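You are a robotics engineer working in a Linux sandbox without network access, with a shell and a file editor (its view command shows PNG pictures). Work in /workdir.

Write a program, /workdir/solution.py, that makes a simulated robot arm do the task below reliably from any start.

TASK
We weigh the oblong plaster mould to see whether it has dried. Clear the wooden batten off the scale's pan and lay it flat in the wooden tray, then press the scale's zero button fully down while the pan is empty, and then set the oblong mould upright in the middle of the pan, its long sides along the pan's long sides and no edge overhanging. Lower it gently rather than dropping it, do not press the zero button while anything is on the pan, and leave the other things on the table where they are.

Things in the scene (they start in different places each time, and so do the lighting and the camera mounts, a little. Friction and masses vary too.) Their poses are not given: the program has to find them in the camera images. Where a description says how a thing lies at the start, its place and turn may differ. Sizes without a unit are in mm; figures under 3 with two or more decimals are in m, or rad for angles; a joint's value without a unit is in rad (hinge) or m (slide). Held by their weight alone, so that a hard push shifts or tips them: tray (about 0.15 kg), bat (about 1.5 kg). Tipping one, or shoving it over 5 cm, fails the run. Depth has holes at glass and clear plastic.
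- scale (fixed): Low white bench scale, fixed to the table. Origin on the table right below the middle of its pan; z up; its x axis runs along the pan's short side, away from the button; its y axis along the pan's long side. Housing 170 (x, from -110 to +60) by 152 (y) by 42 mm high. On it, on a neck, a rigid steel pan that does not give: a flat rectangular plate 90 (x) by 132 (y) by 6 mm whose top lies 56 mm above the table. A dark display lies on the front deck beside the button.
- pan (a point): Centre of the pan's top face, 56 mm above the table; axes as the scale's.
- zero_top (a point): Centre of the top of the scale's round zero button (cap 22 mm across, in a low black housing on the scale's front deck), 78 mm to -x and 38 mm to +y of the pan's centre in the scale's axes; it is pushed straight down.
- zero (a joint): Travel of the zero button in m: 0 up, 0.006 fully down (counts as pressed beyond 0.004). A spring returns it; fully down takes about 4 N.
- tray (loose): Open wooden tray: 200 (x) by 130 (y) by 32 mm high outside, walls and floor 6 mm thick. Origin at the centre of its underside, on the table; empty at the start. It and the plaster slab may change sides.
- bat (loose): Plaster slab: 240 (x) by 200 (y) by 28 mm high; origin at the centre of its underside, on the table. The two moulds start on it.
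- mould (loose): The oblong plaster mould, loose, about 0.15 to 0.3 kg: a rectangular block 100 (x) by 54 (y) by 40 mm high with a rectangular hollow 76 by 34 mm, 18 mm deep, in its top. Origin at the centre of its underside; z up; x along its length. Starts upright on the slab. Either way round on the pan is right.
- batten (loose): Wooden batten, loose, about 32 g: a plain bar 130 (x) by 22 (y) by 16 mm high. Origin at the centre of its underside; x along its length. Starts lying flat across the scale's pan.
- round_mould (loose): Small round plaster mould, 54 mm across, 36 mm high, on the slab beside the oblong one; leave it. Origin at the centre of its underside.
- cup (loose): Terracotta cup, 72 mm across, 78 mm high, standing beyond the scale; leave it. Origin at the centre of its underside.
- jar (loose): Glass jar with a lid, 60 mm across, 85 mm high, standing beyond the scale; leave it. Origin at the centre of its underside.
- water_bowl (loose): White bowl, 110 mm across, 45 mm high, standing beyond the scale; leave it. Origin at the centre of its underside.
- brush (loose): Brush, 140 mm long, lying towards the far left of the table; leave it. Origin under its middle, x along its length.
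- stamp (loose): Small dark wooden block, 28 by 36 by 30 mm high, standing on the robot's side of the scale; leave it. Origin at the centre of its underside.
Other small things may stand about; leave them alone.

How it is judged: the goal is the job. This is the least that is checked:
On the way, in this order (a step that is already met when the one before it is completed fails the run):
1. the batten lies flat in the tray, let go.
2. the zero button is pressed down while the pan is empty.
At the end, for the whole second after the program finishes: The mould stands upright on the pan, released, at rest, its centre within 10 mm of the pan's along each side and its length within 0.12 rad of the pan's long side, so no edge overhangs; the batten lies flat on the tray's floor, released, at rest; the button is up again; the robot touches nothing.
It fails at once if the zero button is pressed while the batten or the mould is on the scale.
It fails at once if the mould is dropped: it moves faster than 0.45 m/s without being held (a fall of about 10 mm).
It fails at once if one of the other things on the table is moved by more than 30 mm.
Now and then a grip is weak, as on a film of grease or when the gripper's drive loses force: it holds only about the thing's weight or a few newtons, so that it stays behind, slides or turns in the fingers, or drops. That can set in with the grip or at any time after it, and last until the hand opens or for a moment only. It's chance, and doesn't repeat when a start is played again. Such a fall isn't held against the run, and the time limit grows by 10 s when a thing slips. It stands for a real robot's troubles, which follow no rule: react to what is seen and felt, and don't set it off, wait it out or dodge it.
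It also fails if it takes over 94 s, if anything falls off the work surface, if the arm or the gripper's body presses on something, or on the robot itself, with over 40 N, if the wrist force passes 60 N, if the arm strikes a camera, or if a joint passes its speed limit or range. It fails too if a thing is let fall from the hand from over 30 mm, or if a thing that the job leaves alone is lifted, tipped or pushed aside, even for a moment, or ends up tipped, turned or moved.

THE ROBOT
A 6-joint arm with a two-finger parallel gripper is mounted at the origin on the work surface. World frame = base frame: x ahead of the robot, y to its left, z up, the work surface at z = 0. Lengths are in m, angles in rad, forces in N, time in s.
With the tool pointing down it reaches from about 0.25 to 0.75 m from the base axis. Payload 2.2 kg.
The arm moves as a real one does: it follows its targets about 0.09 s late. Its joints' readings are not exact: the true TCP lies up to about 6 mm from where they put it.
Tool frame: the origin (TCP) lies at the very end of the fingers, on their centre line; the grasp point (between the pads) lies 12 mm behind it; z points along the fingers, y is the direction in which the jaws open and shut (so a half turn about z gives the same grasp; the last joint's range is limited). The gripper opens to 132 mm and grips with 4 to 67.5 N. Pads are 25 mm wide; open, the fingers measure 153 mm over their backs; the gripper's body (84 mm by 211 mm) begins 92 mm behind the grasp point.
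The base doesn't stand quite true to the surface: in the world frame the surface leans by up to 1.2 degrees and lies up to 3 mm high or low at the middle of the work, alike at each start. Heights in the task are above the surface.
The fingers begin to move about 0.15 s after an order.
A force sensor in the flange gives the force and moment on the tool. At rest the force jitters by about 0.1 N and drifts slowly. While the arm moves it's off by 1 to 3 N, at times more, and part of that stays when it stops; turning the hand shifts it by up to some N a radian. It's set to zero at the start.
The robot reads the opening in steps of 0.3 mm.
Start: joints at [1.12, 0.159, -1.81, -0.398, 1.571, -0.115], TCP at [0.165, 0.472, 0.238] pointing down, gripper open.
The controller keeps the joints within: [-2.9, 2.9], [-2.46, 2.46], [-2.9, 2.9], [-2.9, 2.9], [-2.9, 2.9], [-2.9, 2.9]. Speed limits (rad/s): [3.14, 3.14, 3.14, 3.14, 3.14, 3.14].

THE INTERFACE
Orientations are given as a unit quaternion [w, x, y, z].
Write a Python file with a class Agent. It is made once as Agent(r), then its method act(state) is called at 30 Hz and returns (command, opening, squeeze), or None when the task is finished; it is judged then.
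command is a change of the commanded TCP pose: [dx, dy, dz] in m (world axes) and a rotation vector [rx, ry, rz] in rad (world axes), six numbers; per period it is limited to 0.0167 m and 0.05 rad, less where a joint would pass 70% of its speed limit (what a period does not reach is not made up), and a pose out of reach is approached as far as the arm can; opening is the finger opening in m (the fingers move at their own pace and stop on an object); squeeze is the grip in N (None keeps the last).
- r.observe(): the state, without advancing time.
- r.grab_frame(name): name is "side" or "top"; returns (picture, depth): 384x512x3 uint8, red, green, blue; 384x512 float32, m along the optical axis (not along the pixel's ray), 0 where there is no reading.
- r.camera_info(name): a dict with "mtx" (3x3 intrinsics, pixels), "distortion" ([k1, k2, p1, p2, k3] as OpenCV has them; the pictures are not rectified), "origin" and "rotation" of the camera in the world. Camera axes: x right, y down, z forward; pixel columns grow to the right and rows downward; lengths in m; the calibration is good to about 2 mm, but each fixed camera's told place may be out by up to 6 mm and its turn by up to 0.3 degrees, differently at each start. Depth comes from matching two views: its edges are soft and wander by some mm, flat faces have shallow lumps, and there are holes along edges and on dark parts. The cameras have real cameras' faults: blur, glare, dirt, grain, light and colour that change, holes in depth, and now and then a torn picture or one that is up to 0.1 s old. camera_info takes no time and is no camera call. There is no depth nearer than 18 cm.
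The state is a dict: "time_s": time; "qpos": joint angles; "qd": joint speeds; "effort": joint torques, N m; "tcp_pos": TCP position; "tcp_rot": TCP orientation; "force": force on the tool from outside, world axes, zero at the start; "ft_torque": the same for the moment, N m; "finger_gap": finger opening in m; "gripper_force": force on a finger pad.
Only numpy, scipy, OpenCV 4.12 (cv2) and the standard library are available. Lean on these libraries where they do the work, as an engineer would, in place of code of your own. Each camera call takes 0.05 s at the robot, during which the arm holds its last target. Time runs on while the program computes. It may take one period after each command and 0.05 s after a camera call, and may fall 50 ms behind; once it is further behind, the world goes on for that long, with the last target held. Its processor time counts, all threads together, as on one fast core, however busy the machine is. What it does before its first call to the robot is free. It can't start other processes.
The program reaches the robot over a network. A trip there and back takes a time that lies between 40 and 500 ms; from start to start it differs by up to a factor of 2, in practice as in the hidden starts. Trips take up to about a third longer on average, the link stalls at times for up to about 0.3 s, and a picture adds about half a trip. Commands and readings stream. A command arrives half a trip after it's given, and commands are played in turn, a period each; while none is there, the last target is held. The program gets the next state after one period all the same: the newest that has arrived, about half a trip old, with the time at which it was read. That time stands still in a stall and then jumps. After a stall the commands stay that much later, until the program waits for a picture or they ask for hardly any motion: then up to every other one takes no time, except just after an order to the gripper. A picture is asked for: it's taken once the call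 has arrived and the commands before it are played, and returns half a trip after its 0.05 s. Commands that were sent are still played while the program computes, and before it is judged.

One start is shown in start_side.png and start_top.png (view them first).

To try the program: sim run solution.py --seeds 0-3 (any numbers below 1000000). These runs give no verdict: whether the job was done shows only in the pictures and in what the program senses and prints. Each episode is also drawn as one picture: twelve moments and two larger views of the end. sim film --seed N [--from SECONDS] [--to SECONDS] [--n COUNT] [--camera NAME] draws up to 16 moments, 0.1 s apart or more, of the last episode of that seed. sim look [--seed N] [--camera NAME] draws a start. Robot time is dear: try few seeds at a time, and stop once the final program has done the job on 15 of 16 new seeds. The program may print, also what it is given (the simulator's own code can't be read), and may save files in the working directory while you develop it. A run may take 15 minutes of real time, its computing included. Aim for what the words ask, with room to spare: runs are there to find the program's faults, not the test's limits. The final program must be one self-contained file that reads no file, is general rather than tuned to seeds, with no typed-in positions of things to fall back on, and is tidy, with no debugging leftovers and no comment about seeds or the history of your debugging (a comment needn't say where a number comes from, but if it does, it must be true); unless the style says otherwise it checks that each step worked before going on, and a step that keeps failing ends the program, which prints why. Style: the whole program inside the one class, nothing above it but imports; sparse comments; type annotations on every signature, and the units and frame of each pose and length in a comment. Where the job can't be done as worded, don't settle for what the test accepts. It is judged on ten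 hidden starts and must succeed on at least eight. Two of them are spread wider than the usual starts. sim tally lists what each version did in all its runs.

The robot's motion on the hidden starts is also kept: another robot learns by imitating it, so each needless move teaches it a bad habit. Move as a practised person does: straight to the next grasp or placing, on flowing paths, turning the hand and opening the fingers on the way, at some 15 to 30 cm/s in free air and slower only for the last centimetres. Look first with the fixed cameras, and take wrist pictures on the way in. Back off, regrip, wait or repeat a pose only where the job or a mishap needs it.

View /workdir/start_side.png

View /workdir/start_top.png

```bash
cd /workdir; ls -la; sim --help; sim run --help; sim look --help; sim film --help; nproc; python3 -c "import numpy,scipy,cv2,sys;print(sys.version,numpy.__version__,scipy.__version__,cv2.__version__)"; python3 -c "import matplotlib"
```

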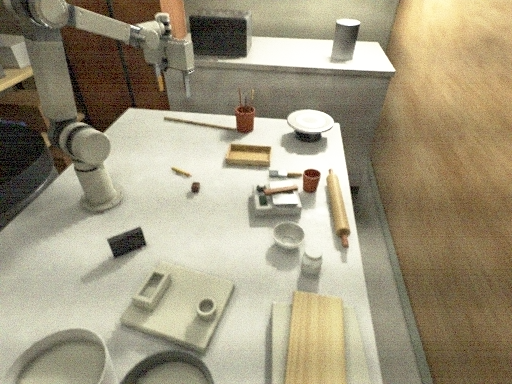

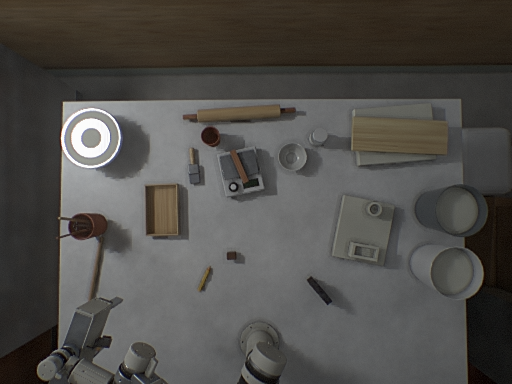

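```text
total 644
drwxr-xr-x  3 agent agent   4096 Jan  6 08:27 .
drwxr-xr-x 23 root  root    4096 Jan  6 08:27 ..
drwxr-xr-x  2 agent agent   4096 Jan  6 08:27 pics
-rw-r--r--  1 agent agent 404701 Jan  1  1970 start_side.png
-rw-r--r--  1 agent agent 240046 Jan  1  1970 start_top.png
usage: sim [-h] {run,look,film,tally} ...

positional arguments:
  {run,look,film,tally}

options:
  -h, --help            show this help message and exit
usage: sim run [-h] [--seeds SEEDS] [--film] program

positional arguments:
  program

options:
  -h, --help     show this help message and exit
  --seeds SEEDS
  --film
usage: sim look [-h] [--seed SEED] [--camera CAMERA]

options:
  -h, --help       show this help message and exit
  --seed SEED
  --camera CAMERA
usage: sim film [-h] [--seed SEED] [--from START] [--to STOP] [--n N]
                [--camera CAMERA]

options:
  -h, --help       show this help message and exit
  --seed SEED
  --from START
  --to STOP
  --n N
  --camera CAMERA
4
3.13.15 (main, Aug  5 2026, 12:25:43) [GCC 15.3.0] 2.3.5 1.16.1 4.12.0
Traceback (most recent call last):
  File "<string>", line 1, in <module>
    import matplotlib
ModuleNotFoundError: No module named 'matplotlib'
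```

```bash
cd /workdir; mkdir -p data; cat > grab.py <<'E'
import numpy as np, pickle, time, os, glob
class Agent:
    def __init__(s, r):
        s.r=r
    def act(s, st):
        r=s.r
        d={'state':st,'frames':[]}
        for n in ['top','side']:
            d[n]=r.camera_info(n)
        for n in ['top','side','top','side','top','top']:
            p,z=r.grab_frame(n); d['frames'].append((n,p,z)); print(n, r.observe()['time_s'])
        key='%.5f'%d['top']['origin'][0]
        print(key, d['top'], d['side'], st)
        pickle.dump(d,open('/workdir/data/g_%s.pkl'%key,'wb'))
        return None
E
time sim run grab.py --seeds 0-3; ls data pics
```

```text
seed 0: ran (1.97 s)
  peaks (forces smoothed over 0.04 s; joint_speed as a share of its limit): {'wrist_N': 0.18, 'joint_speed': 0.0}
  printed:
    top 0.0917
    side 0.2083
    top 0.3167
    side 0.425
    top 0.5417
    top 0.65
    0.51616 {'mtx': array([[314.832,   0.   , 253.036],
           [  0.   , 314.448, 193.508],
           [  0.   ,   0.   ,   1.   ]]), 'distortion': array([-0.05248,  0.06424,  0.00052,  0.00041, -0.0226 ]), 'origin': array([ 0.51616213, -0.00970683,  1.20676223]), 'rotation': array([ 0.02542263, -0.70403259,  0.70951941, -0.01655316])} {'mtx': array([[319.6 ,   0.  , 256.78],
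           [  0.  , 319.6 , 198.7 ],
           [  0.  ,   0.  ,   1.  ]]), 'distortion': array([0.0338, 0.    , 0.    , 0.    , 0.    ]), 'origin': array([ 0.67311265, -0.88943847,  0.7633769 ]), 'rotation': array([-0.44042002,  0.89636897,  0.04611166, -0.02065391])} {'time_s': 0.0, 'qpos': array([ 1.12040406,  0.15946611, -1.81058629, -0.39711864,  1.57080856,
           -0.11461684]), 'qd': array([ 0.00046175, -0.00016952, -0.00123402,  0.00024333, -0.00051851,
            0.00026642]), 'effort': array([-1.05934383e-01, -2.31346143e+01,  1.63266812e+01, -2.99483018e+00,
           -2.30809020e-02,  1.37796647e-02]), 'tcp_pos': array([0.16455997, 0.47163757, 0.23761864]), 'tcp_rot': array([ 5.09723135e-04,  8.15321985e-01,  5.79006838e-01, -9.39353731e-04]), 'force': array([0., 0., 0.]), 'ft_torque': array([-3.60222632e-05, -5.06844752e-04,  3.06595662e-04]), 'gripper_force': 0.0, 'finger_gap': 0.132354}
seed 1: ran (1.99 s)
  peaks (forces smoothed over 0.04 s; joint_speed as a share of its limit): {'wrist_N': 0.18, 'joint_speed': 0.0}
  printed:
    top 0.1
    side 0.2167
    top 0.3333
    side 0.4417
    top 0.5583
    top 0.675
    0.49877 {'mtx': array([[314.832,   0.   , 253.036],
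           [  0.   , 314.448, 193.508],
           [  0.   ,   0.   ,   1.   ]]), 'distortion': array([-0.05248,  0.06424,  0.00052,  0.00041, -0.0226 ]), 'origin': array([4.98768466e-01, 5.48912911e-04, 1.22806993e+00]), 'rotation': array([ 0.03025734, -0.69927409,  0.71396858, -0.01868441])} {'mtx': array([[319.6 ,   0.  , 256.78],
           [  0.  , 319.6 , 198.7 ],
           [  0.  ,   0.  ,   1.  ]]), 'distortion': array([0.0338, 0.    , 0.    , 0.    , 0.    ]), 'origin': array([ 0.6727564 , -0.8753268 ,  0.77801001]), 'rotation': array([-0.43419132,  0.89985813,  0.02990728, -0.02896194])} {'time_s': 0.0, 'qpos': array([ 1.12041183,  0.15947323, -1.81059712, -0.39712637,  1.57081076,
           -0.1145963 ]), 'qd': array([-7.04655601e-05,  2.05652022e-04, -1.12050495e-03,  5.31608122e-04,
            9.62477157e-04,  9.37947933e-04]), 'effort': array([-9.84409316e-02, -2.31799272e+01,  1.63437839e+01, -2.98969845e+00,
            1.51040567e-02,  3.21365702e-02]), 'tcp_pos': array([0.16455487, 0.47163719, 0.23761166]), 'tcp_rot': array([ 5.11237579e-04,  8.15325679e-01,  5.79001626e-01, -9.44351278e-04]), 'force': array([0., 0., 0.]), 'ft_torque': array([0.00587462, 0.00391619, 0.00221362]), 'gripper_force': 0.0, 'finger_gap': 0.132354}
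seed 2: ran (2.11 s)
  peaks (forces smoothed over 0.04 s; joint_speed as a share of its limit): {'wrist_N': 0.18, 'joint_speed': 0.0}
  printed:
    top 0.1083
    side 0.2417
    top 0.3833
    side 0.5167
    top 0.65
    top 0.7833
    0.51023 {'mtx': array([[314.832,   0.   , 253.036],
           [  0.   , 314.448, 193.508],
           [  0.   ,   0.   ,   1.   ]]), 'distortion': array([-0.05248,  0.06424,  0.00052,  0.00041, -0.0226 ]), 'origin': array([0.51022653, 0.01742338, 1.23357159]), 'rotation': array([-0.0193251 ,  0.71202118, -0.70139125,  0.02650834])} {'mtx': array([[319.6 ,   0.  , 256.78],
           [  0.  , 319.6 , 198.7 ],
           [  0.  ,   0.  ,   1.  ]]), 'distortion': array([0.0338, 0.    , 0.    , 0.    , 0.    ]), 'origin': array([ 0.66914544, -0.87172149,  0.79984247]), 'rotation': array([-0.4225164 ,  0.90521565,  0.04270602, -0.01551483])} {'time_s': 0.0, 'qpos': array([ 1.12042228,  0.1594735 , -1.81059213, -0.39711936,  1.57080231,
           -0.11459007]), 'qd': array([-1.66440604e-04, -2.74863520e-04,  2.61230528e-05,  8.41321987e-04,
            5.89558128e-04, -2.99494112e-04]), 'effort': array([-1.05810246e-01, -2.32103870e+01,  1.63253308e+01, -2.99551906e+00,
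           -1.99454046e-02, -2.49338817e-02]), 'tcp_pos': array([0.16455195, 0.47163799, 0.23761254]), 'tcp_rot': array([ 5.15495682e-04,  8.15324453e-01,  5.79003351e-01, -9.43308387e-04]), 'force': array([0., 0., 0.]), 'ft_torque': array([-9.01820650e-05,  8.53453777e-04,  6.43583905e-04]), 'gripper_force': 0.0, 'finger_gap': 0.132354}
seed 3: ran (2.06 s)
  peaks (forces smoothed over 0.04 s; joint_speed as a share of its limit): {'wrist_N': 0.18, 'joint_speed': 0.0}
  printed:
    top 0.1
    side 0.225
    top 0.3583
    side 0.4833
    top 0.6083
    top 0.7333
    0.52326 {'mtx': array([[314.832,   0.   , 253.036],
           [  0.   , 314.448, 193.508],
           [  0.   ,   0.   ,   1.   ]]), 'distortion': array([-0.05248,  0.06424,  0.00052,  0.00041, -0.0226 ]), 'origin': array([5.23260231e-01, 6.13909370e-04, 1.23416150e+00]), 'rotation': array([-0.02103905,  0.7149986 , -0.69879994,  0.00360739])} {'mtx': array([[319.6 ,   0.  , 256.78],
           [  0.  , 319.6 , 198.7 ],
           [  0.  ,   0.  ,   1.  ]]), 'distortion': array([0.0338, 0.    , 0.    , 0.    , 0.    ]), 'origin': array([ 0.65266401, -0.865598  ,  0.76453757]), 'rotation': array([-0.43566825,  0.89884081,  0.04377546, -0.01902857])} {'time_s': 0.0, 'qpos': array([ 1.12041475,  0.1594721 , -1.81059988, -0.39712024,  1.57082121,
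           -0.1146004 ]), 'qd': array([-2.93186258e-04,  4.54518797e-04, -3.79068085e-04,  9.94523915e-04,
           -2.88213014e-05, -1.18758965e-04]), 'effort': array([-1.34731917e-01, -2.32615625e+01,  1.63175460e+01, -2.95675136e+00,
           -3.63910882e-03, -4.99793140e-03]), 'tcp_pos': array([0.16454989, 0.4716365 , 0.23760999]), 'tcp_rot': array([ 5.08526583e-04,  8.15323649e-01,  5.79004478e-01, -9.50267238e-04]), 'force': array([0., 0., 0.]), 'ft_torque': array([-0.00462476,  0.00072436,  0.00352557]), 'gripper_force': 0.0, 'finger_gap': 0.132354}
4 run
data:
g_0.49877.pkl
g_0.51023.pkl
g_0.51616.pkl
g_0.52326.pkl

pics:

real	0m6.106s
user	0m0.026s
sys	0m0.007s
```

```bash
cd /workdir; cat > viz.py <<'E'
import numpy as np, cv2, pickle, glob, sys
from scipy.spatial.transform import Rotation as Ro
def cloud(ci,z):
    u,v=np.meshgrid(np.arange(512.),np.arange(384.))
    n=cv2.undistortPoints(np.stack([u,v],-1).reshape(-1,1,2),ci['mtx'],ci['distortion']).reshape(384,512,2)
    P=np.concatenate([n,np.ones((384,512,1))],-1)*z[...,None]
    return P@Ro.from_quat(ci['rotation'],scalar_first=True).as_matrix().T+ci['origin']
if __name__=='__main__':
  for k,f in enumerate(sorted(glob.glob('data/g_*'))[:4]):
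    d=pickle.load(open(f,'rb'))
    rows=[]
    for i,crop in ((0,(slice(80,320),slice(110,430))),(1,(slice(130,370),slice(80,400)))):
        n,p,z=d['frames'][i]
        P=cloud(d[n],z)
        h=cv2.applyColorMap(np.clip((P[...,2]+.015)/.11*255,0,255).astype(np.uint8),cv2.COLORMAP_TURBO); h[z==0]=0
        rows.append(np.hstack([cv2.resize(a[crop],None,fx=3,fy=3,interpolation=cv2.INTER_CUBIC) for a in (p[...,::-1],h)]))
    cv2.imwrite(f'pics/v{k}.png',np.vstack(rows))
E
python3 viz.py
```

View /workdir/pics/v0.png

View /workdir/pics/v1.png

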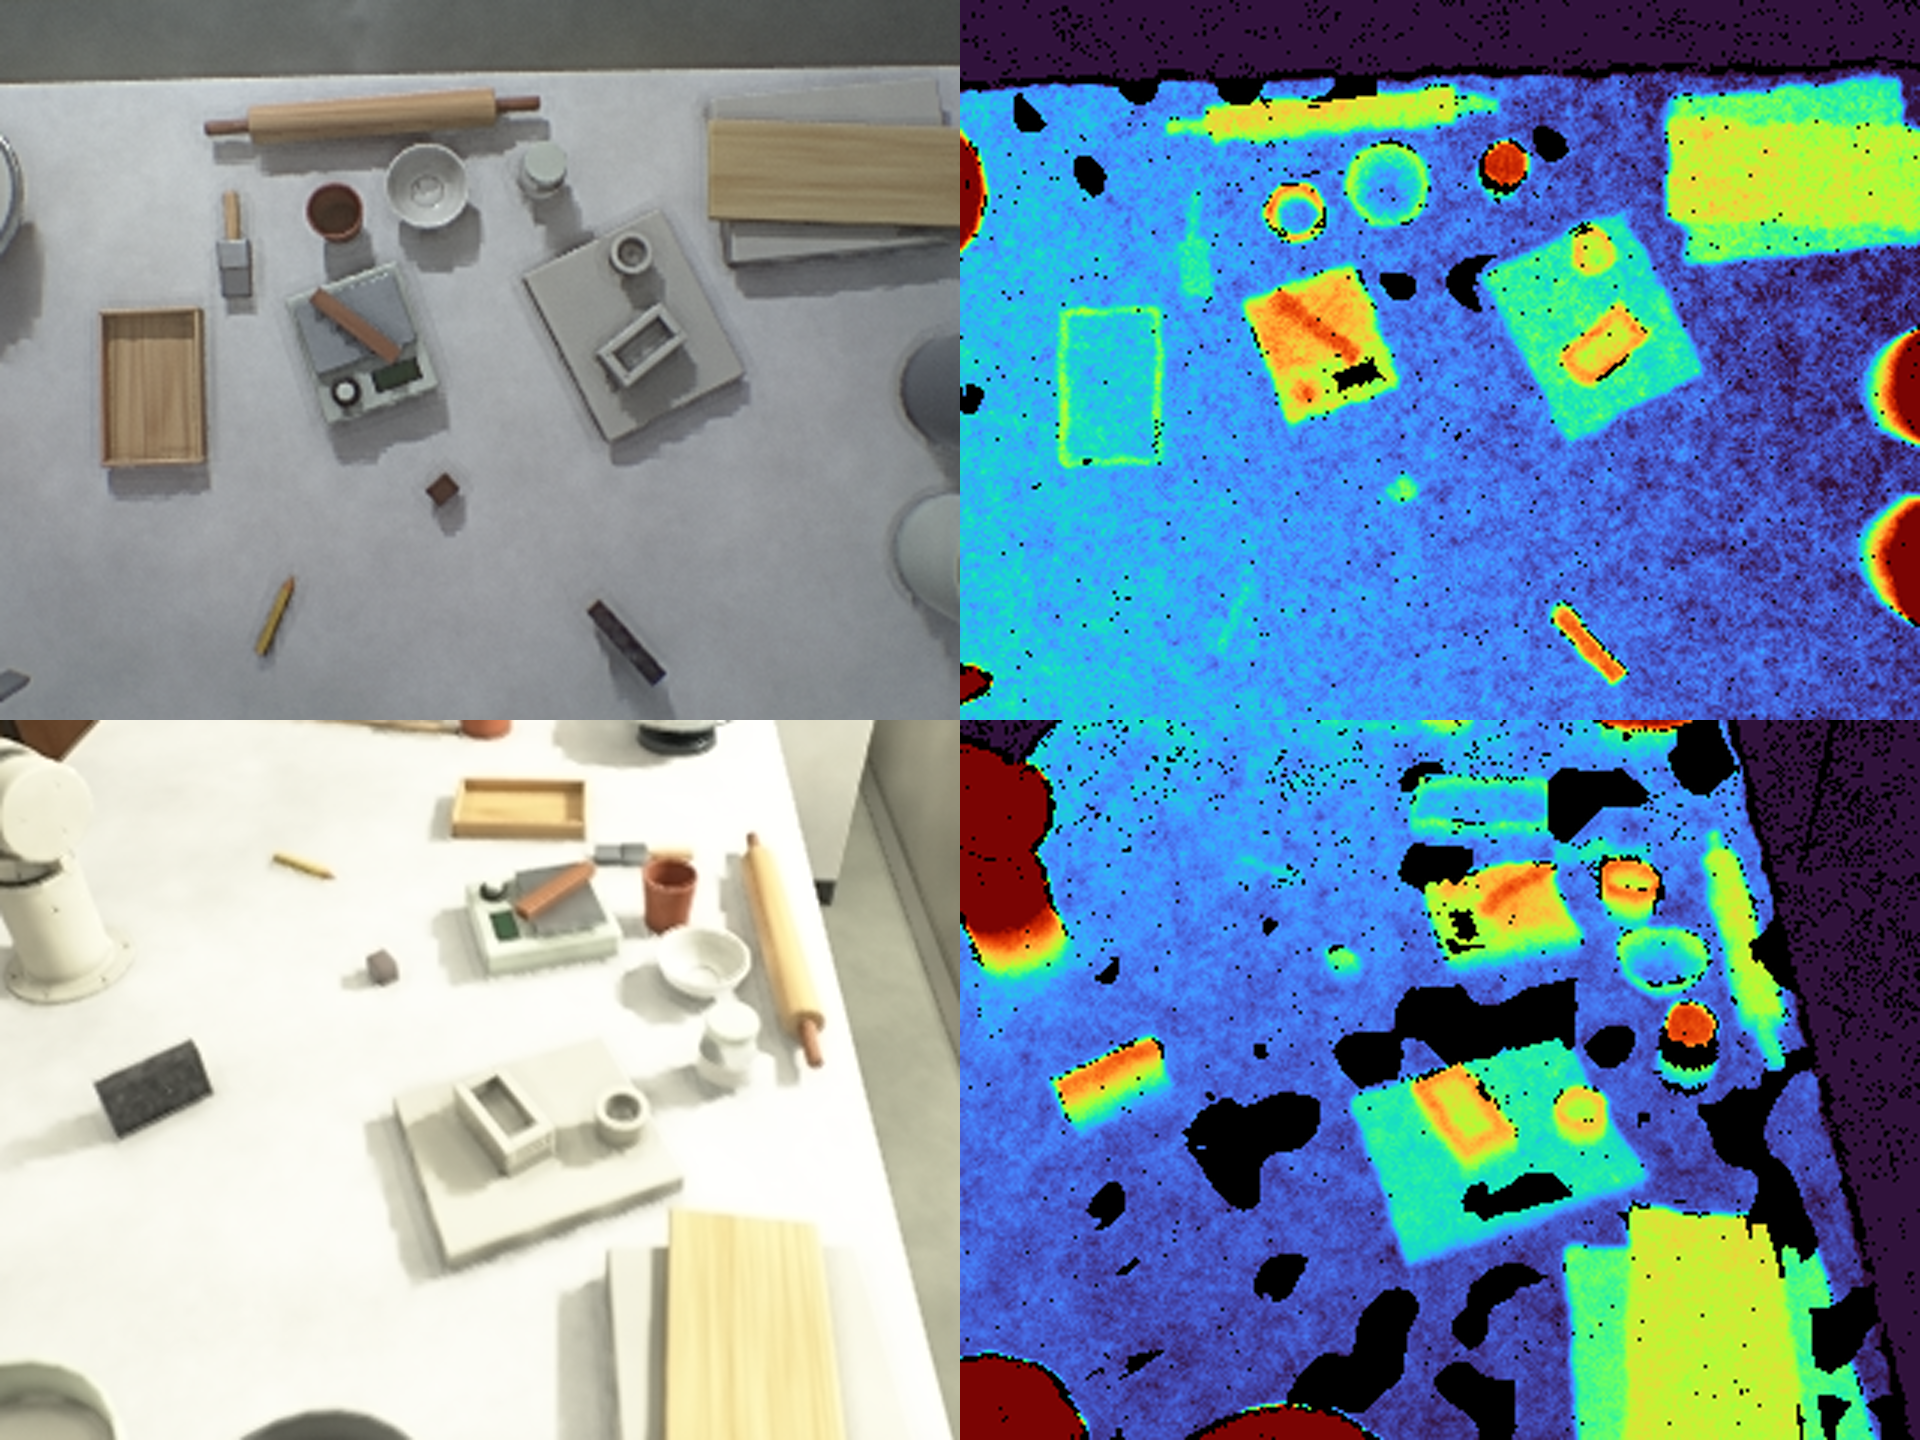

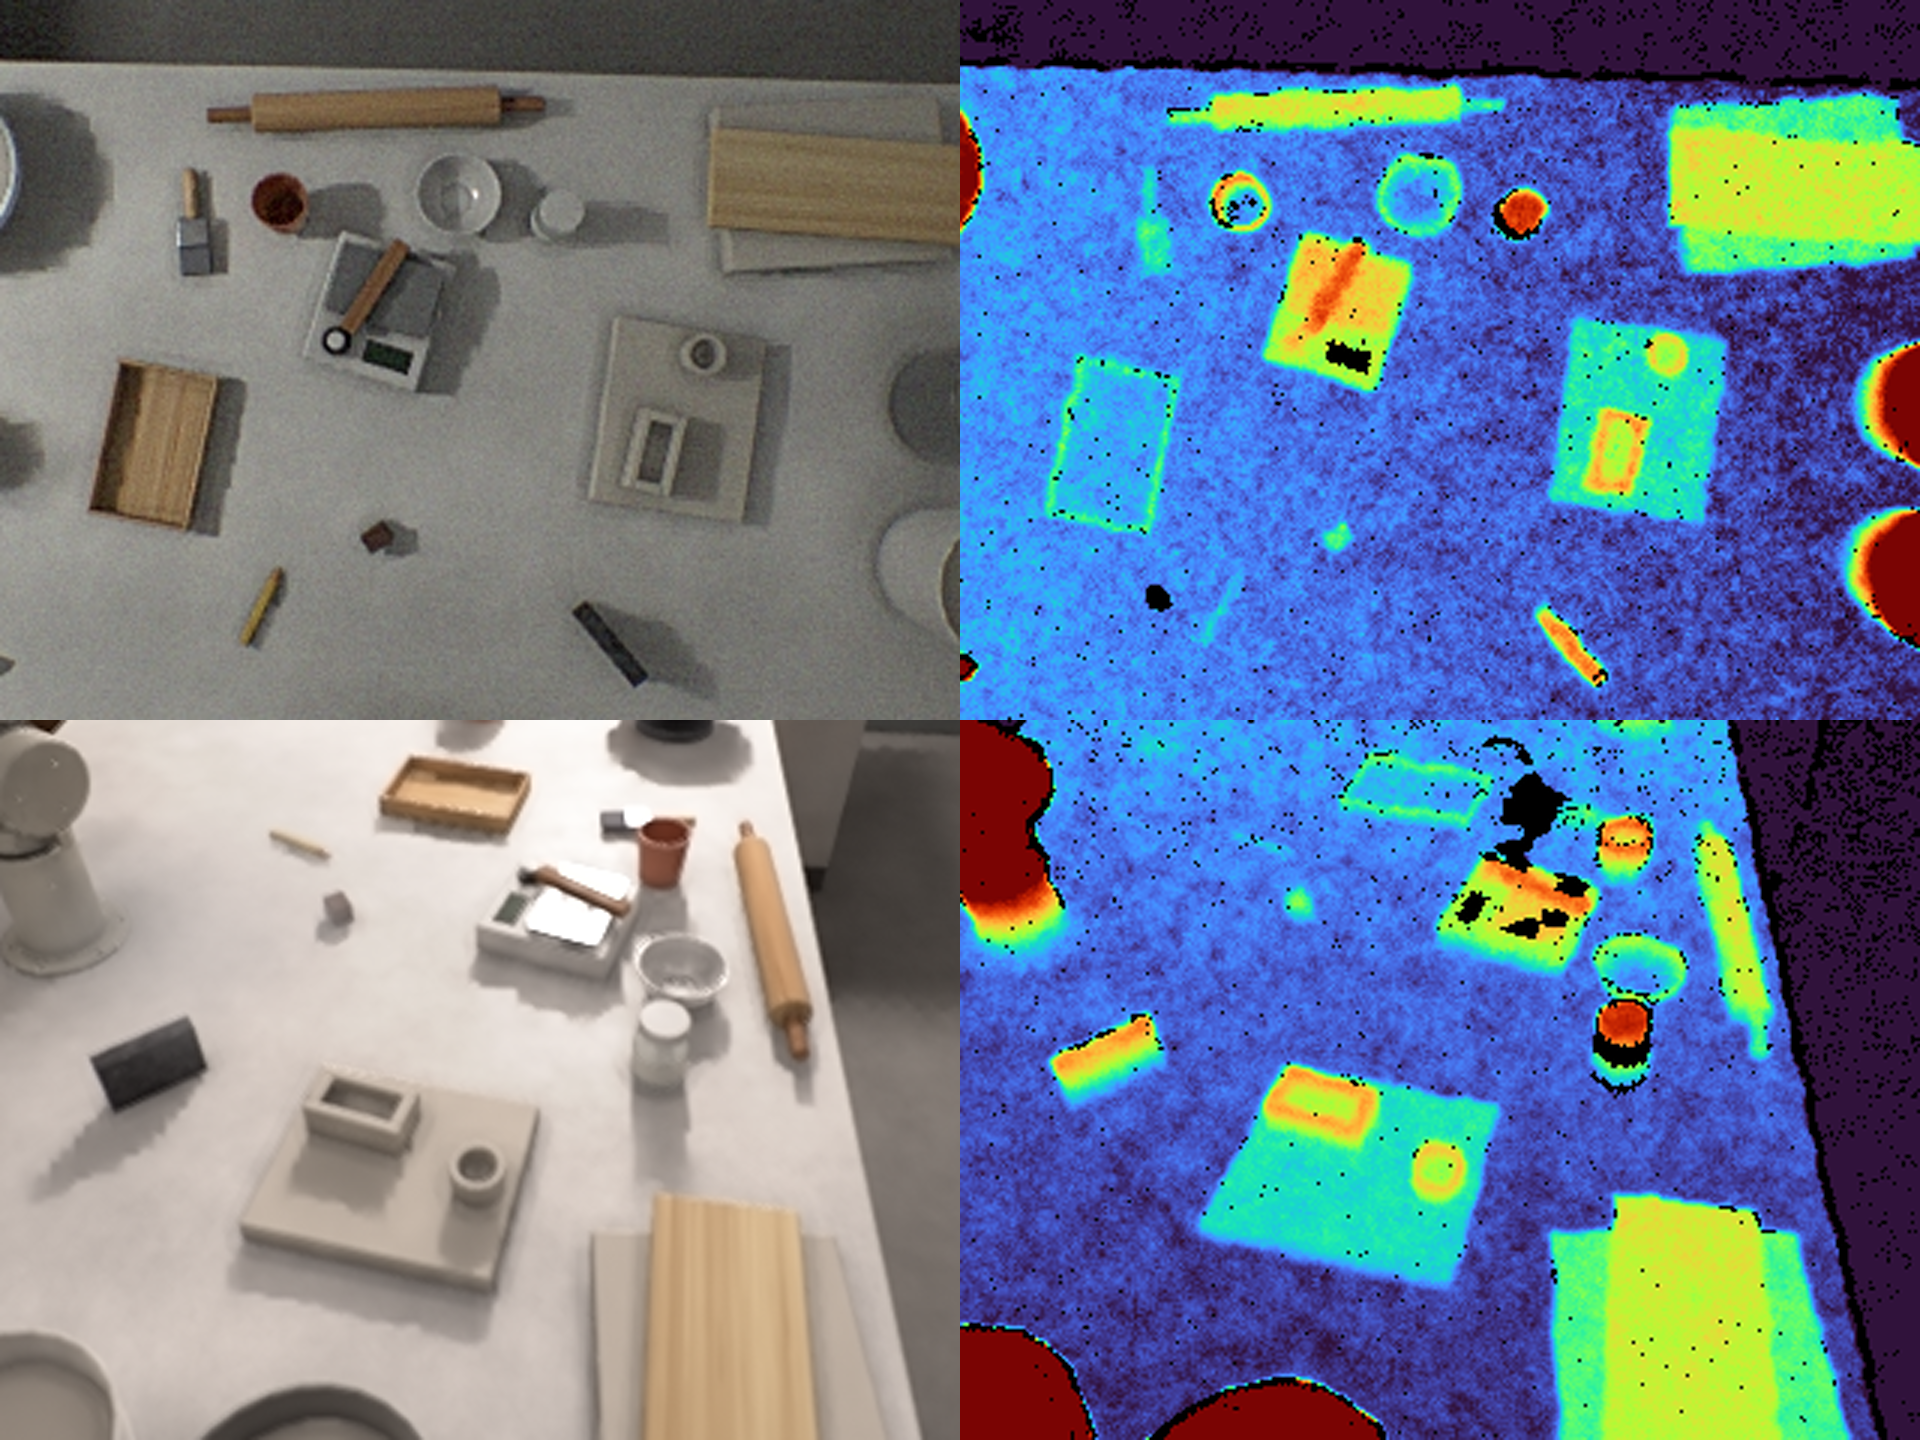

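```bash
cd /workdir; for s in 4 5 6 7 8 9 10 11 12 13 14 15; do sim look --seed $s --camera top; done; ls pics
cat > t1.py <<'E'
from viz import *
for f in sorted(glob.glob('data/g_*')):
    d=pickle.load(open(f,'rb'))
    for n in ['top','side']:
        fr=[x for x in d['frames'] if x[0]==n]
        P=cloud(d[n],fr[0][2]); m=(fr[0][2]>0)&(P[...,0]>.15)&(P[...,0]<.8)&(abs(P[...,1])<.5)&(abs(P[...,2])<.03)
        A=np.c_[P[m][:,0]-.5,P[m][:,1],np.ones(m.sum())]; z=P[m][:,2]; k=np.ones(len(z),bool)
        for t in (.012,.008,.005,.005,.005):
            c=np.linalg.lstsq(A[k],z[k],rcond=None)[0]; k=abs(A@c-z)<t
        P2=cloud(d[n],fr[1][2]); ok=k&(fr[1][2][m]>0)
        print(n,c.round(4),'sd',(A@c-z)[k].std().round(4),'diff sd',((P2[m][:,2]-z)[ok].std()/2**.5).round(4), (P2[m][:,2]-z)[ok].mean().round(4),'holes both',((fr[0][2]==0)&(fr[1][2]==0)).sum(),(fr[0][2]==0).sum())
E
python3 t1.py
```

```text
picture: /workdir/pics/look_1.png
picture: /workdir/pics/look_2.png
picture: /workdir/pics/look_3.png
picture: /workdir/pics/look_4.png
picture: /workdir/pics/look_5.png
picture: /workdir/pics/look_6.png
picture: /workdir/pics/look_7.png
picture: /workdir/pics/look_8.png
picture: /workdir/pics/look_9.png
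picture: /workdir/pics/look_10.png
picture: /workdir/pics/look_11.png
picture: /workdir/pics/look_12.png
look_1.png
look_10.png
look_11.png
look_12.png
look_2.png
look_3.png
look_4.png
look_5.png
look_6.png
look_7.png
look_8.png
look_9.png
v0.png
v1.png
v2.png
v3.png
top [-0.0053  0.0211  0.0029] sd 0.0026 diff sd 0.003 -0.0002 holes both 4983 9882
side [-0.0057  0.0161  0.0004] sd 0.0023 diff sd 0.0022 0.0 holes both 8685 25643
top [-0.0012  0.0155 -0.0009] sd 0.0026 diff sd 0.0031 -0.0001 holes both 5166 12588
side [-0.0003  0.0175 -0.001 ] sd 0.0023 diff sd 0.0023 -0.0001 holes both 9943 24968
top [-0.0058  0.0169  0.0045] sd 0.0025 diff sd 0.003 -0.0001 holes both 4855 10053
side [-0.009   0.0175  0.002 ] sd 0.0023 diff sd 0.0022 -0.0001 holes both 9627 23768
top [-0.0051  0.0121  0.0025] sd 0.0026 diff sd 0.0031 0.0002 holes both 4989 10431
side [-0.0035  0.0098 -0.0025] sd 0.0022 diff sd 0.0021 0.0 holes both 8427 19925
```

```bash
cd /workdir; python3 -c "
import cv2,numpy as np
im=[cv2.imread(f'pics/look_{i}.png') for i in range(1,13)]; print(im[0].shape)
cv2.imwrite('pics/m.png',np.vstack([np.hstack(im[i*4:i*4+4]) for i in range(3)]))"
```

View /workdir/pics/m.png

```text
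(384, 512, 3)
```

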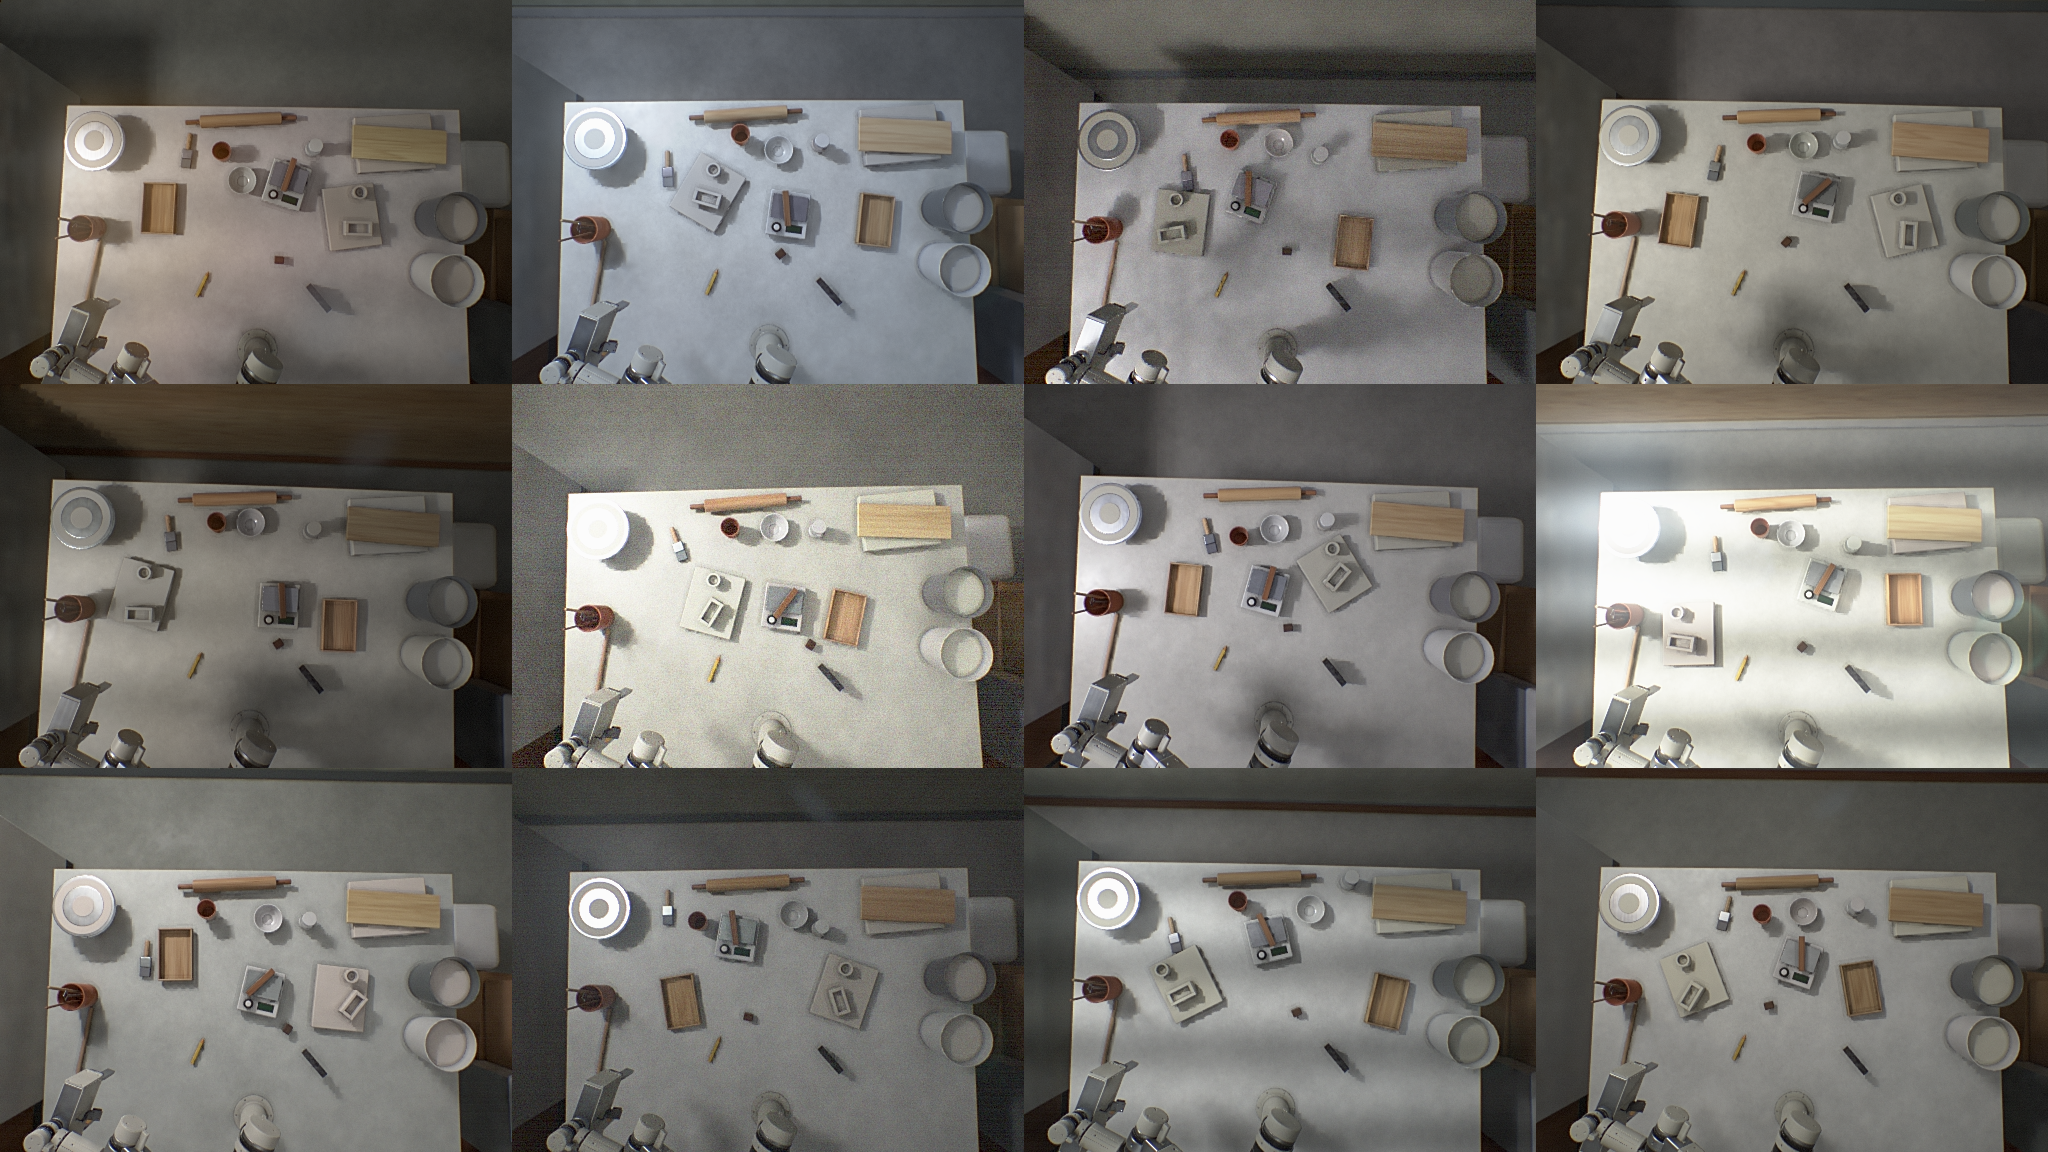

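```bash
cd /workdir; cat > per.py <<'E'
import numpy as np, cv2, pickle, glob, time
from scipy.spatial.transform import Rotation as Ro
from scipy.optimize import least_squares, approx_fprime
from viz import cloud
SCALE=[(-.110,.060,-.076,.076,0,.042),(-.045,.045,-.066,.066,.050,.056),(-.092,-.064,.024,.052,.042,.058)]
def hollow(l,w,h,li,wi,f):
    l/=2;w/=2;li/=2;wi/=2
    return [(-l,l,-w,w,0,f),(-l,l,wi,w,0,h),(-l,l,-w,-wi,0,h),(li,l,-w,w,0,h),(-l,-li,-w,w,0,h)]
TRAY=hollow(.2,.13,.032,.188,.118,.006); MOULD=hollow(.1,.054,.04,.076,.034,.022)
BATTEN=[(-.065,.065,-.011,.011,0,.016)]; SLAB=[(-.12,.12,-.1,.1,0,.028)]
def pose(x,y,z,a):
    T=np.eye(4);T[:3,:3]=Ro.from_euler('z',a).as_matrix();T[:3,3]=x,y,z;return T
def plane(P,z):
    m=(z>0)&(P[...,0]>.15)&(P[...,0]<.8)&(abs(P[...,1])<.55)&(abs(P[...,2])<.03)
    A=np.c_[P[m][:,:2],np.ones(m.sum())]; h=P[m][:,2]; k=np.ones(len(h),bool)
    for t in (.012,.008,.006,.006,.006):
        c=np.linalg.lstsq(A[k],h[k],rcond=None)[0]; k=abs(A@c-h)<t
    T=np.eye(4); T[:3,:3]=Ro.align_vectors([[-c[0],-c[1],1]],[[0,0,1]])[0].as_matrix(); T[2,3]=c[2]
    return T
class V: pass
def view(d,n,idx,W=None):
    v=V(); fr=[x for x in d['frames'] if x[0]==n]; fr=[fr[i] for i in idx]
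    zs=np.array([f[2] for f in fr]); v.z=zs.sum(0)/np.maximum((zs>0).sum(0),1); v.rgb=np.mean([f[1] for f in fr],0).astype(np.uint8)
    ci=d[n]; v.ci=ci; P=cloud(ci,v.z)
    v.W=plane(P,v.z) if W is None else W
    C=np.eye(4);C[:3,:3]=Ro.from_quat(ci['rotation'],scalar_first=True).as_matrix();C[:3,3]=ci['origin']
    v.C=np.linalg.inv(v.W)@C
    v.rays=(cloud(ci,np.ones((384,512)))-ci['origin'])@v.W[:3,:3]
    v.P=v.rays*v.z[...,None]+v.C[:3,3]
    return v
def proj(v,X):
    Xc=(X-v.C[:3,3])@v.C[:3,:3]
    return cv2.projectPoints(Xc,np.zeros(3),np.zeros(3),v.ci['mtx'],v.ci['distortion'])[0][:,0]
def corners(b,T):
    return np.array([[x,y,z] for x in b[:2] for y in b[2:4] for z in b[4:]])@T[:3,:3].T+T[:3,3]
def cast(o,rays,boxes,T):
    o=((o-T[:3,3])@T[:3,:3]).astype(np.float32); inv=1/(T[:3,:3].T.astype(np.float32)@rays+1e-9)
    t=np.full(rays.shape[1],np.inf,np.float32)
    for b in np.float32(boxes):
        a=(b[0::2]-o)[:,None]*inv; c=(b[1::2]-o)[:,None]*inv
        n=np.minimum(a,c).max(0); f=np.maximum(a,c).min(0)
        t=np.where(n<f,np.minimum(t,n),t)
    return t
G=.005;X0,Y0=.1,-.7;NX,NY=160,280
def hmap(v):
    P=v.P[v.z>0]; i=np.round((P[:,0]-X0)/G).astype(int); j=np.round((P[:,1]-Y0)/G).astype(int)
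    k=(i>=0)&(i<NX)&(j>=0)&(j<NY); n=np.bincount(i[k]*NY+j[k],minlength=NX*NY); s=np.bincount(i[k]*NY+j[k],P[k,2],NX*NY)
    return (s/np.maximum(n,1)).reshape(NX,NY),(n>0).reshape(NX,NY)
def search(H,Vd,boxes,base,angles,region=None,wfun=None):
    b=np.array(boxes); R=int((np.hypot(abs(b[:,:2]).max(),abs(b[:,2:4]).max())+.02)/G)
    g=(np.arange(3*(2*R+1))-1)*G/3-R*G; gx,gy=np.meshgrid(g,g,indexing='ij')
    top=b[:,5].max(); h=np.clip(H-base,0,top+.01)/top
    img=np.dstack([np.where(Vd,h*h,.06),Vd*h,Vd]).astype(np.float32); img=cv2.copyMakeBorder(img,R,R,R,R,cv2.BORDER_CONSTANT,value=(1,0,0))
    best=(9,)
    for a in angles:
        x=gx*np.cos(a)+gy*np.sin(a); y=gy*np.cos(a)-gx*np.sin(a); t=np.zeros_like(x)
        for q in b: t=np.maximum(t,q[5]/top*((x>q[0])&(x<q[1])&(y>q[2])&(y<q[3])))
        t=cv2.GaussianBlur(cv2.resize(t,(2*R+1,)*2,interpolation=cv2.INTER_AREA),(0,0),.7)
        w=cv2.dilate((t>.1).astype(np.uint8),np.ones((5,5))).astype(float); w/=(w*t*t).sum()
        s=cv2.matchTemplate(img,np.dstack([w,-2*w*t,w*t*t]).astype(np.float32),cv2.TM_CCORR)
        if region is not None: s[~region]=9
        i,j=np.unravel_index(s.argmin(),s.shape)
        if s[i,j]<best[0]: best=(s[i,j],pose(X0+i*G,Y0+j*G,base,a))
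    return best
def fit(v,boxes,T,others=(),free=(0,1,2,5),sig=1.0,dbg=False):
    uv=proj(v,np.vstack([corners(b,T) for b in boxes])); lo=np.maximum(uv.min(0).astype(int)-5,0); hi=uv.max(0).astype(int)+7
    sl=np.s_[lo[1]:hi[1],lo[0]:hi[0]]; z=v.z[sl]; sh=z.shape
    rays=cv2.resize(v.rays[sl],None,fx=2,fy=2).reshape(-1,3).T.astype(np.float32).copy(); o=v.C[:3,3]
    back=-o[2]/rays[2]
    for b,S in others: back=np.minimum(back,cast(o,rays,b,S))
    m=np.zeros(sh,np.uint8); cv2.fillConvexPoly(m,cv2.convexHull(np.round(uv-lo).astype(np.int32)),1); m=(cv2.dilate(m,np.ones((7,7)))>0)&(z>0)
    def at(p):
        q=np.zeros(6); q[list(free)]=p; S=T.copy(); S[:3,3]+=q[:3]; S[:3,:3]=Ro.from_rotvec(q[3:]/.05).as_matrix()@T[:3,:3]; return S
    def ren(p):
        t=np.minimum(back,cast(o,rays,boxes,at(p))).reshape(sh[0]*2,-1)
        return cv2.GaussianBlur(cv2.resize(t,sh[::-1],interpolation=cv2.INTER_AREA),(0,0),sig)
    res=lambda p:(ren(p)-z)[m].astype(float)
    jac=lambda p:np.stack([res(p+e)-res(p-e) for e in np.eye(len(p))*.001],1)/.002
    r=least_squares(res,np.zeros(len(free)),jac,loss='soft_l1',f_scale=.004,x_scale=.005,max_nfev=10,ftol=1e-3)
    if dbg: return at(r.x),ren(r.x),z,m
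    return at(r.x),np.mean(np.minimum(abs(r.fun),.02))
def s(T): return '%.1f %.1f %.1f %.3f'%(*(T[:3,3]*1000),np.arctan2(T[1,0],T[0,0]))
def near(T,r):
    gx,gy=np.meshgrid(X0+G*np.arange(NX),Y0+G*np.arange(NY),indexing='ij'); return np.hypot(gx-T[0,3],gy-T[1,3])<r
def scene(v):
    H,Vd=hmap(v); A=np.radians(np.arange(0,180,10))
    c1,sc=search(H,Vd,SCALE,0,np.r_[A,A+np.pi]); c2,tr=search(H,Vd,TRAY,0,A); c3,mo=search(H,Vd,MOULD,.028,A,~near(sc,.15)); c4,ba=search(H,Vd,BATTEN,.056,A,near(sc,.05))
    return (c1,c2,c3,c4),sc,tr,mo,ba
FL=[(-1,1,-1,1,-.01,0)]
if __name__=='__main__':
  for f in sorted(glob.glob('data/g_*')):
    d=pickle.load(open(f,'rb')); print(f)
    for n,idx in [('top',[0]),('top',[1]),('top',[2]),('top',[3]),('side',[0]),('side',[1])]:
        v=view(d,n,idx); t0=time.process_time()
        if n=='top': c,sc,tr,mo,ba=scene(v)
        t1=time.process_time()
        sc,e1=fit(v,SCALE,sc,[(BATTEN,ba)]); ba,e2=fit(v,BATTEN,ba,[(SCALE,sc)]); tr,e3=fit(v,TRAY,tr); mo,e4=fit(v,MOULD,mo,[(FL,pose(0,0,.028,0))])
        print(n,np.round(c,2),'|',s(sc),'|',s(ba),'|',s(tr),'|',s(mo),np.round(np.array([e1,e2,e3,e4])*1000,1),'%.2f %.2f'%(t1-t0,time.process_time()-t1))
E
OMP_NUM_THREADS=1 python3 per.py
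```

```text
data/g_0.49877.pkl
top [0.03 0.26 0.08 0.15] | 604.5 115.3 -1.8 0.343 | 599.5 111.5 54.6 0.895 | 533.0 377.8 -1.1 0.006 | 568.8 -243.9 28.7 2.257 [3.6 2.9 3.1 3. ] 0.73 0.05
top [0.03 0.3  0.08 0.16] | 605.5 115.5 -1.3 0.323 | 600.0 113.7 54.9 0.901 | 532.9 377.9 -1.5 0.006 | 569.2 -243.6 28.5 2.235 [4.  3.3 3.2 3.1] 0.73 0.05
top [0.03 0.27 0.09 0.16] | 605.3 114.8 -0.9 0.341 | 601.7 112.7 54.4 0.880 | 534.1 377.8 -1.2 0.009 | 569.5 -244.2 28.9 2.194 [3.8 2.9 3.4 3.2] 0.72 0.05
top [0.03 0.27 0.09 0.15] | 605.2 115.9 -1.3 0.331 | 598.2 112.4 54.8 0.905 | 533.4 377.6 -1.1 0.001 | 569.5 -243.8 28.2 2.253 [3.8 3.1 3.4 3.2] 0.74 0.05
side [0.03 0.27 0.09 0.15] | 608.9 101.8 -0.9 0.319 | 607.7 99.7 53.8 0.911 | 539.8 364.1 -2.7 0.023 | 575.4 -256.0 28.1 2.212 [5.9 5.8 5.2 4.3] 0.00 0.05
side [0.03 0.27 0.09 0.15] | 611.2 102.7 -2.4 0.320 | 607.3 99.7 54.4 0.913 | 537.9 365.6 -2.9 0.045 | 576.4 -256.6 28.2 2.237 [4.4 4.5 5.3 4.5] 0.00 0.05
data/g_0.51023.pkl
top [0.04 0.3  0.13 0.18] | 650.8 65.2 -0.7 -0.288 | 653.5 75.7 58.5 2.642 | 451.3 357.1 -0.7 2.962 | 453.2 -278.0 27.6 2.912 [3.2 2.9 3.2 3.4] 0.72 0.05
top [0.05 0.34 0.12 0.18] | 650.5 65.9 0.5 -0.291 | 654.9 76.0 59.1 2.624 | 451.3 356.6 -0.5 2.968 | 452.0 -278.5 29.2 2.893 [3.9 3.4 3.2 3.1] 0.71 0.05
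top [0.04 0.31 0.09 0.16] | 651.0 65.3 -0.2 -0.294 | 654.4 76.3 57.3 2.624 | 452.3 356.5 -0.4 2.962 | 453.0 -278.2 27.4 2.909 [3.5 3.1 3.1 3.4] 0.69 0.05
top [0.04 0.3  0.11 0.18] | 650.5 65.5 -0.5 -0.296 | 654.6 76.3 58.4 2.644 | 450.8 357.1 -0.4 2.972 | 453.0 -277.4 28.3 2.903 [3.6 3.2 3.1 3. ] 0.69 0.04
side [0.04 0.3  0.11 0.18] | 648.5 70.5 -2.5 -0.293 | 651.4 82.0 56.1 2.609 | 450.3 360.0 -2.2 2.972 | 452.1 -270.9 27.7 2.911 [4.7 5.1 5.5 3.9] 0.00 0.04
side [0.04 0.3  0.11 0.18] | 649.7 71.9 -1.5 -0.277 | 652.2 82.7 58.3 2.551 | 449.6 359.6 -2.7 2.961 | 452.6 -271.1 28.4 2.936 [4.6 5.3 5.5 5.2] 0.00 0.04
data/g_0.51616.pkl
top [0.04 0.41 0.12 0.13] | 668.4 -122.5 -1.0 -0.345 | 660.7 -115.7 55.5 2.919 | 459.2 325.0 -0.6 2.901 | 431.9 -371.7 27.4 2.175 [3.7 3.1 3.1 3.4] 0.69 0.06
top [0.03 0.46 0.11 0.15] | 668.6 -121.4 -0.2 -0.337 | 659.9 -115.0 54.4 2.927 | 459.0 325.8 -0.3 2.888 | 431.4 -371.5 27.9 2.159 [3.4 3.  3.2 2.7] 0.76 0.07
top [0.03 0.42 0.1  0.11] | 667.7 -121.9 -0.8 -0.336 | 661.2 -115.3 55.3 2.946 | 458.5 325.8 -0.7 2.887 | 431.1 -372.2 27.5 2.169 [3.2 2.6 3.  3. ] 0.79 0.06
top [0.04 0.41 0.11 0.11] | 668.1 -120.6 -0.6 -0.334 | 661.2 -114.2 54.9 2.956 | 458.5 325.6 -0.6 2.893 | 430.9 -371.2 27.7 2.182 [3.2 2.8 2.9 3.2] 0.80 0.06
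side [0.04 0.41 0.11 0.11] | 664.2 -125.5 -1.5 -0.349 | 659.8 -118.1 52.8 2.933 | 452.1 324.7 -0.0 2.868 | 427.1 -375.5 27.0 2.203 [4.3 3.5 4.9 4.4] 0.00 0.07
side [0.04 0.41 0.11 0.11] | 664.3 -124.5 -1.6 -0.334 | 659.2 -118.9 54.1 2.952 | 451.9 324.9 0.5 2.866 | 427.3 -376.7 27.1 2.201 [4.1 3.9 5.1 4.1] 0.00 0.06
data/g_0.52326.pkl
top [0.05 0.36 0.14 0.13] | 623.9 -77.8 -0.1 0.064 | 634.3 -84.0 55.9 0.513 | 410.7 372.6 -0.6 0.000 | 498.0 -360.5 26.9 2.360 [3.7 2.9 3.2 4.9] 0.79 0.05
top [0.05 0.37 0.09 0.14] | 624.9 -79.6 0.0 0.058 | 634.0 -86.0 54.0 0.552 | 409.8 373.3 -0.5 -0.002 | 498.1 -360.8 26.0 2.412 [3.7 2.9 3.3 4.9] 0.77 0.04
top [0.05 0.36 0.11 0.12] | 624.7 -78.2 -0.5 0.065 | 633.7 -84.7 55.5 0.529 | 410.4 373.0 -0.6 -0.010 | 496.5 -360.1 25.9 2.415 [3.7 2.7 3.1 4.5] 0.75 0.04
top [0.05 0.4  0.1  0.13] | 624.6 -78.0 0.2 0.072 | 634.1 -85.5 55.0 0.522 | 411.7 373.3 -0.1 -0.005 | 498.2 -360.6 25.5 2.435 [3.7 3.  3.4 5.5] 0.72 0.04
side [0.05 0.4  0.1  0.13] | 627.1 -76.0 -1.4 0.062 | 636.2 -80.8 53.7 0.628 | 413.3 375.2 -1.0 0.022 | 498.3 -355.8 28.4 2.422 [3.8 4.2 5.7 2.9] 0.00 0.05
side [0.05 0.4  0.1  0.13] | 629.2 -75.7 -1.6 0.064 | 636.9 -81.7 55.2 0.606 | 413.2 374.6 -1.7 0.014 | 498.5 -355.7 28.1 2.416 [3.8 3.7 5.1 3. ] 0.00 0.06
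```

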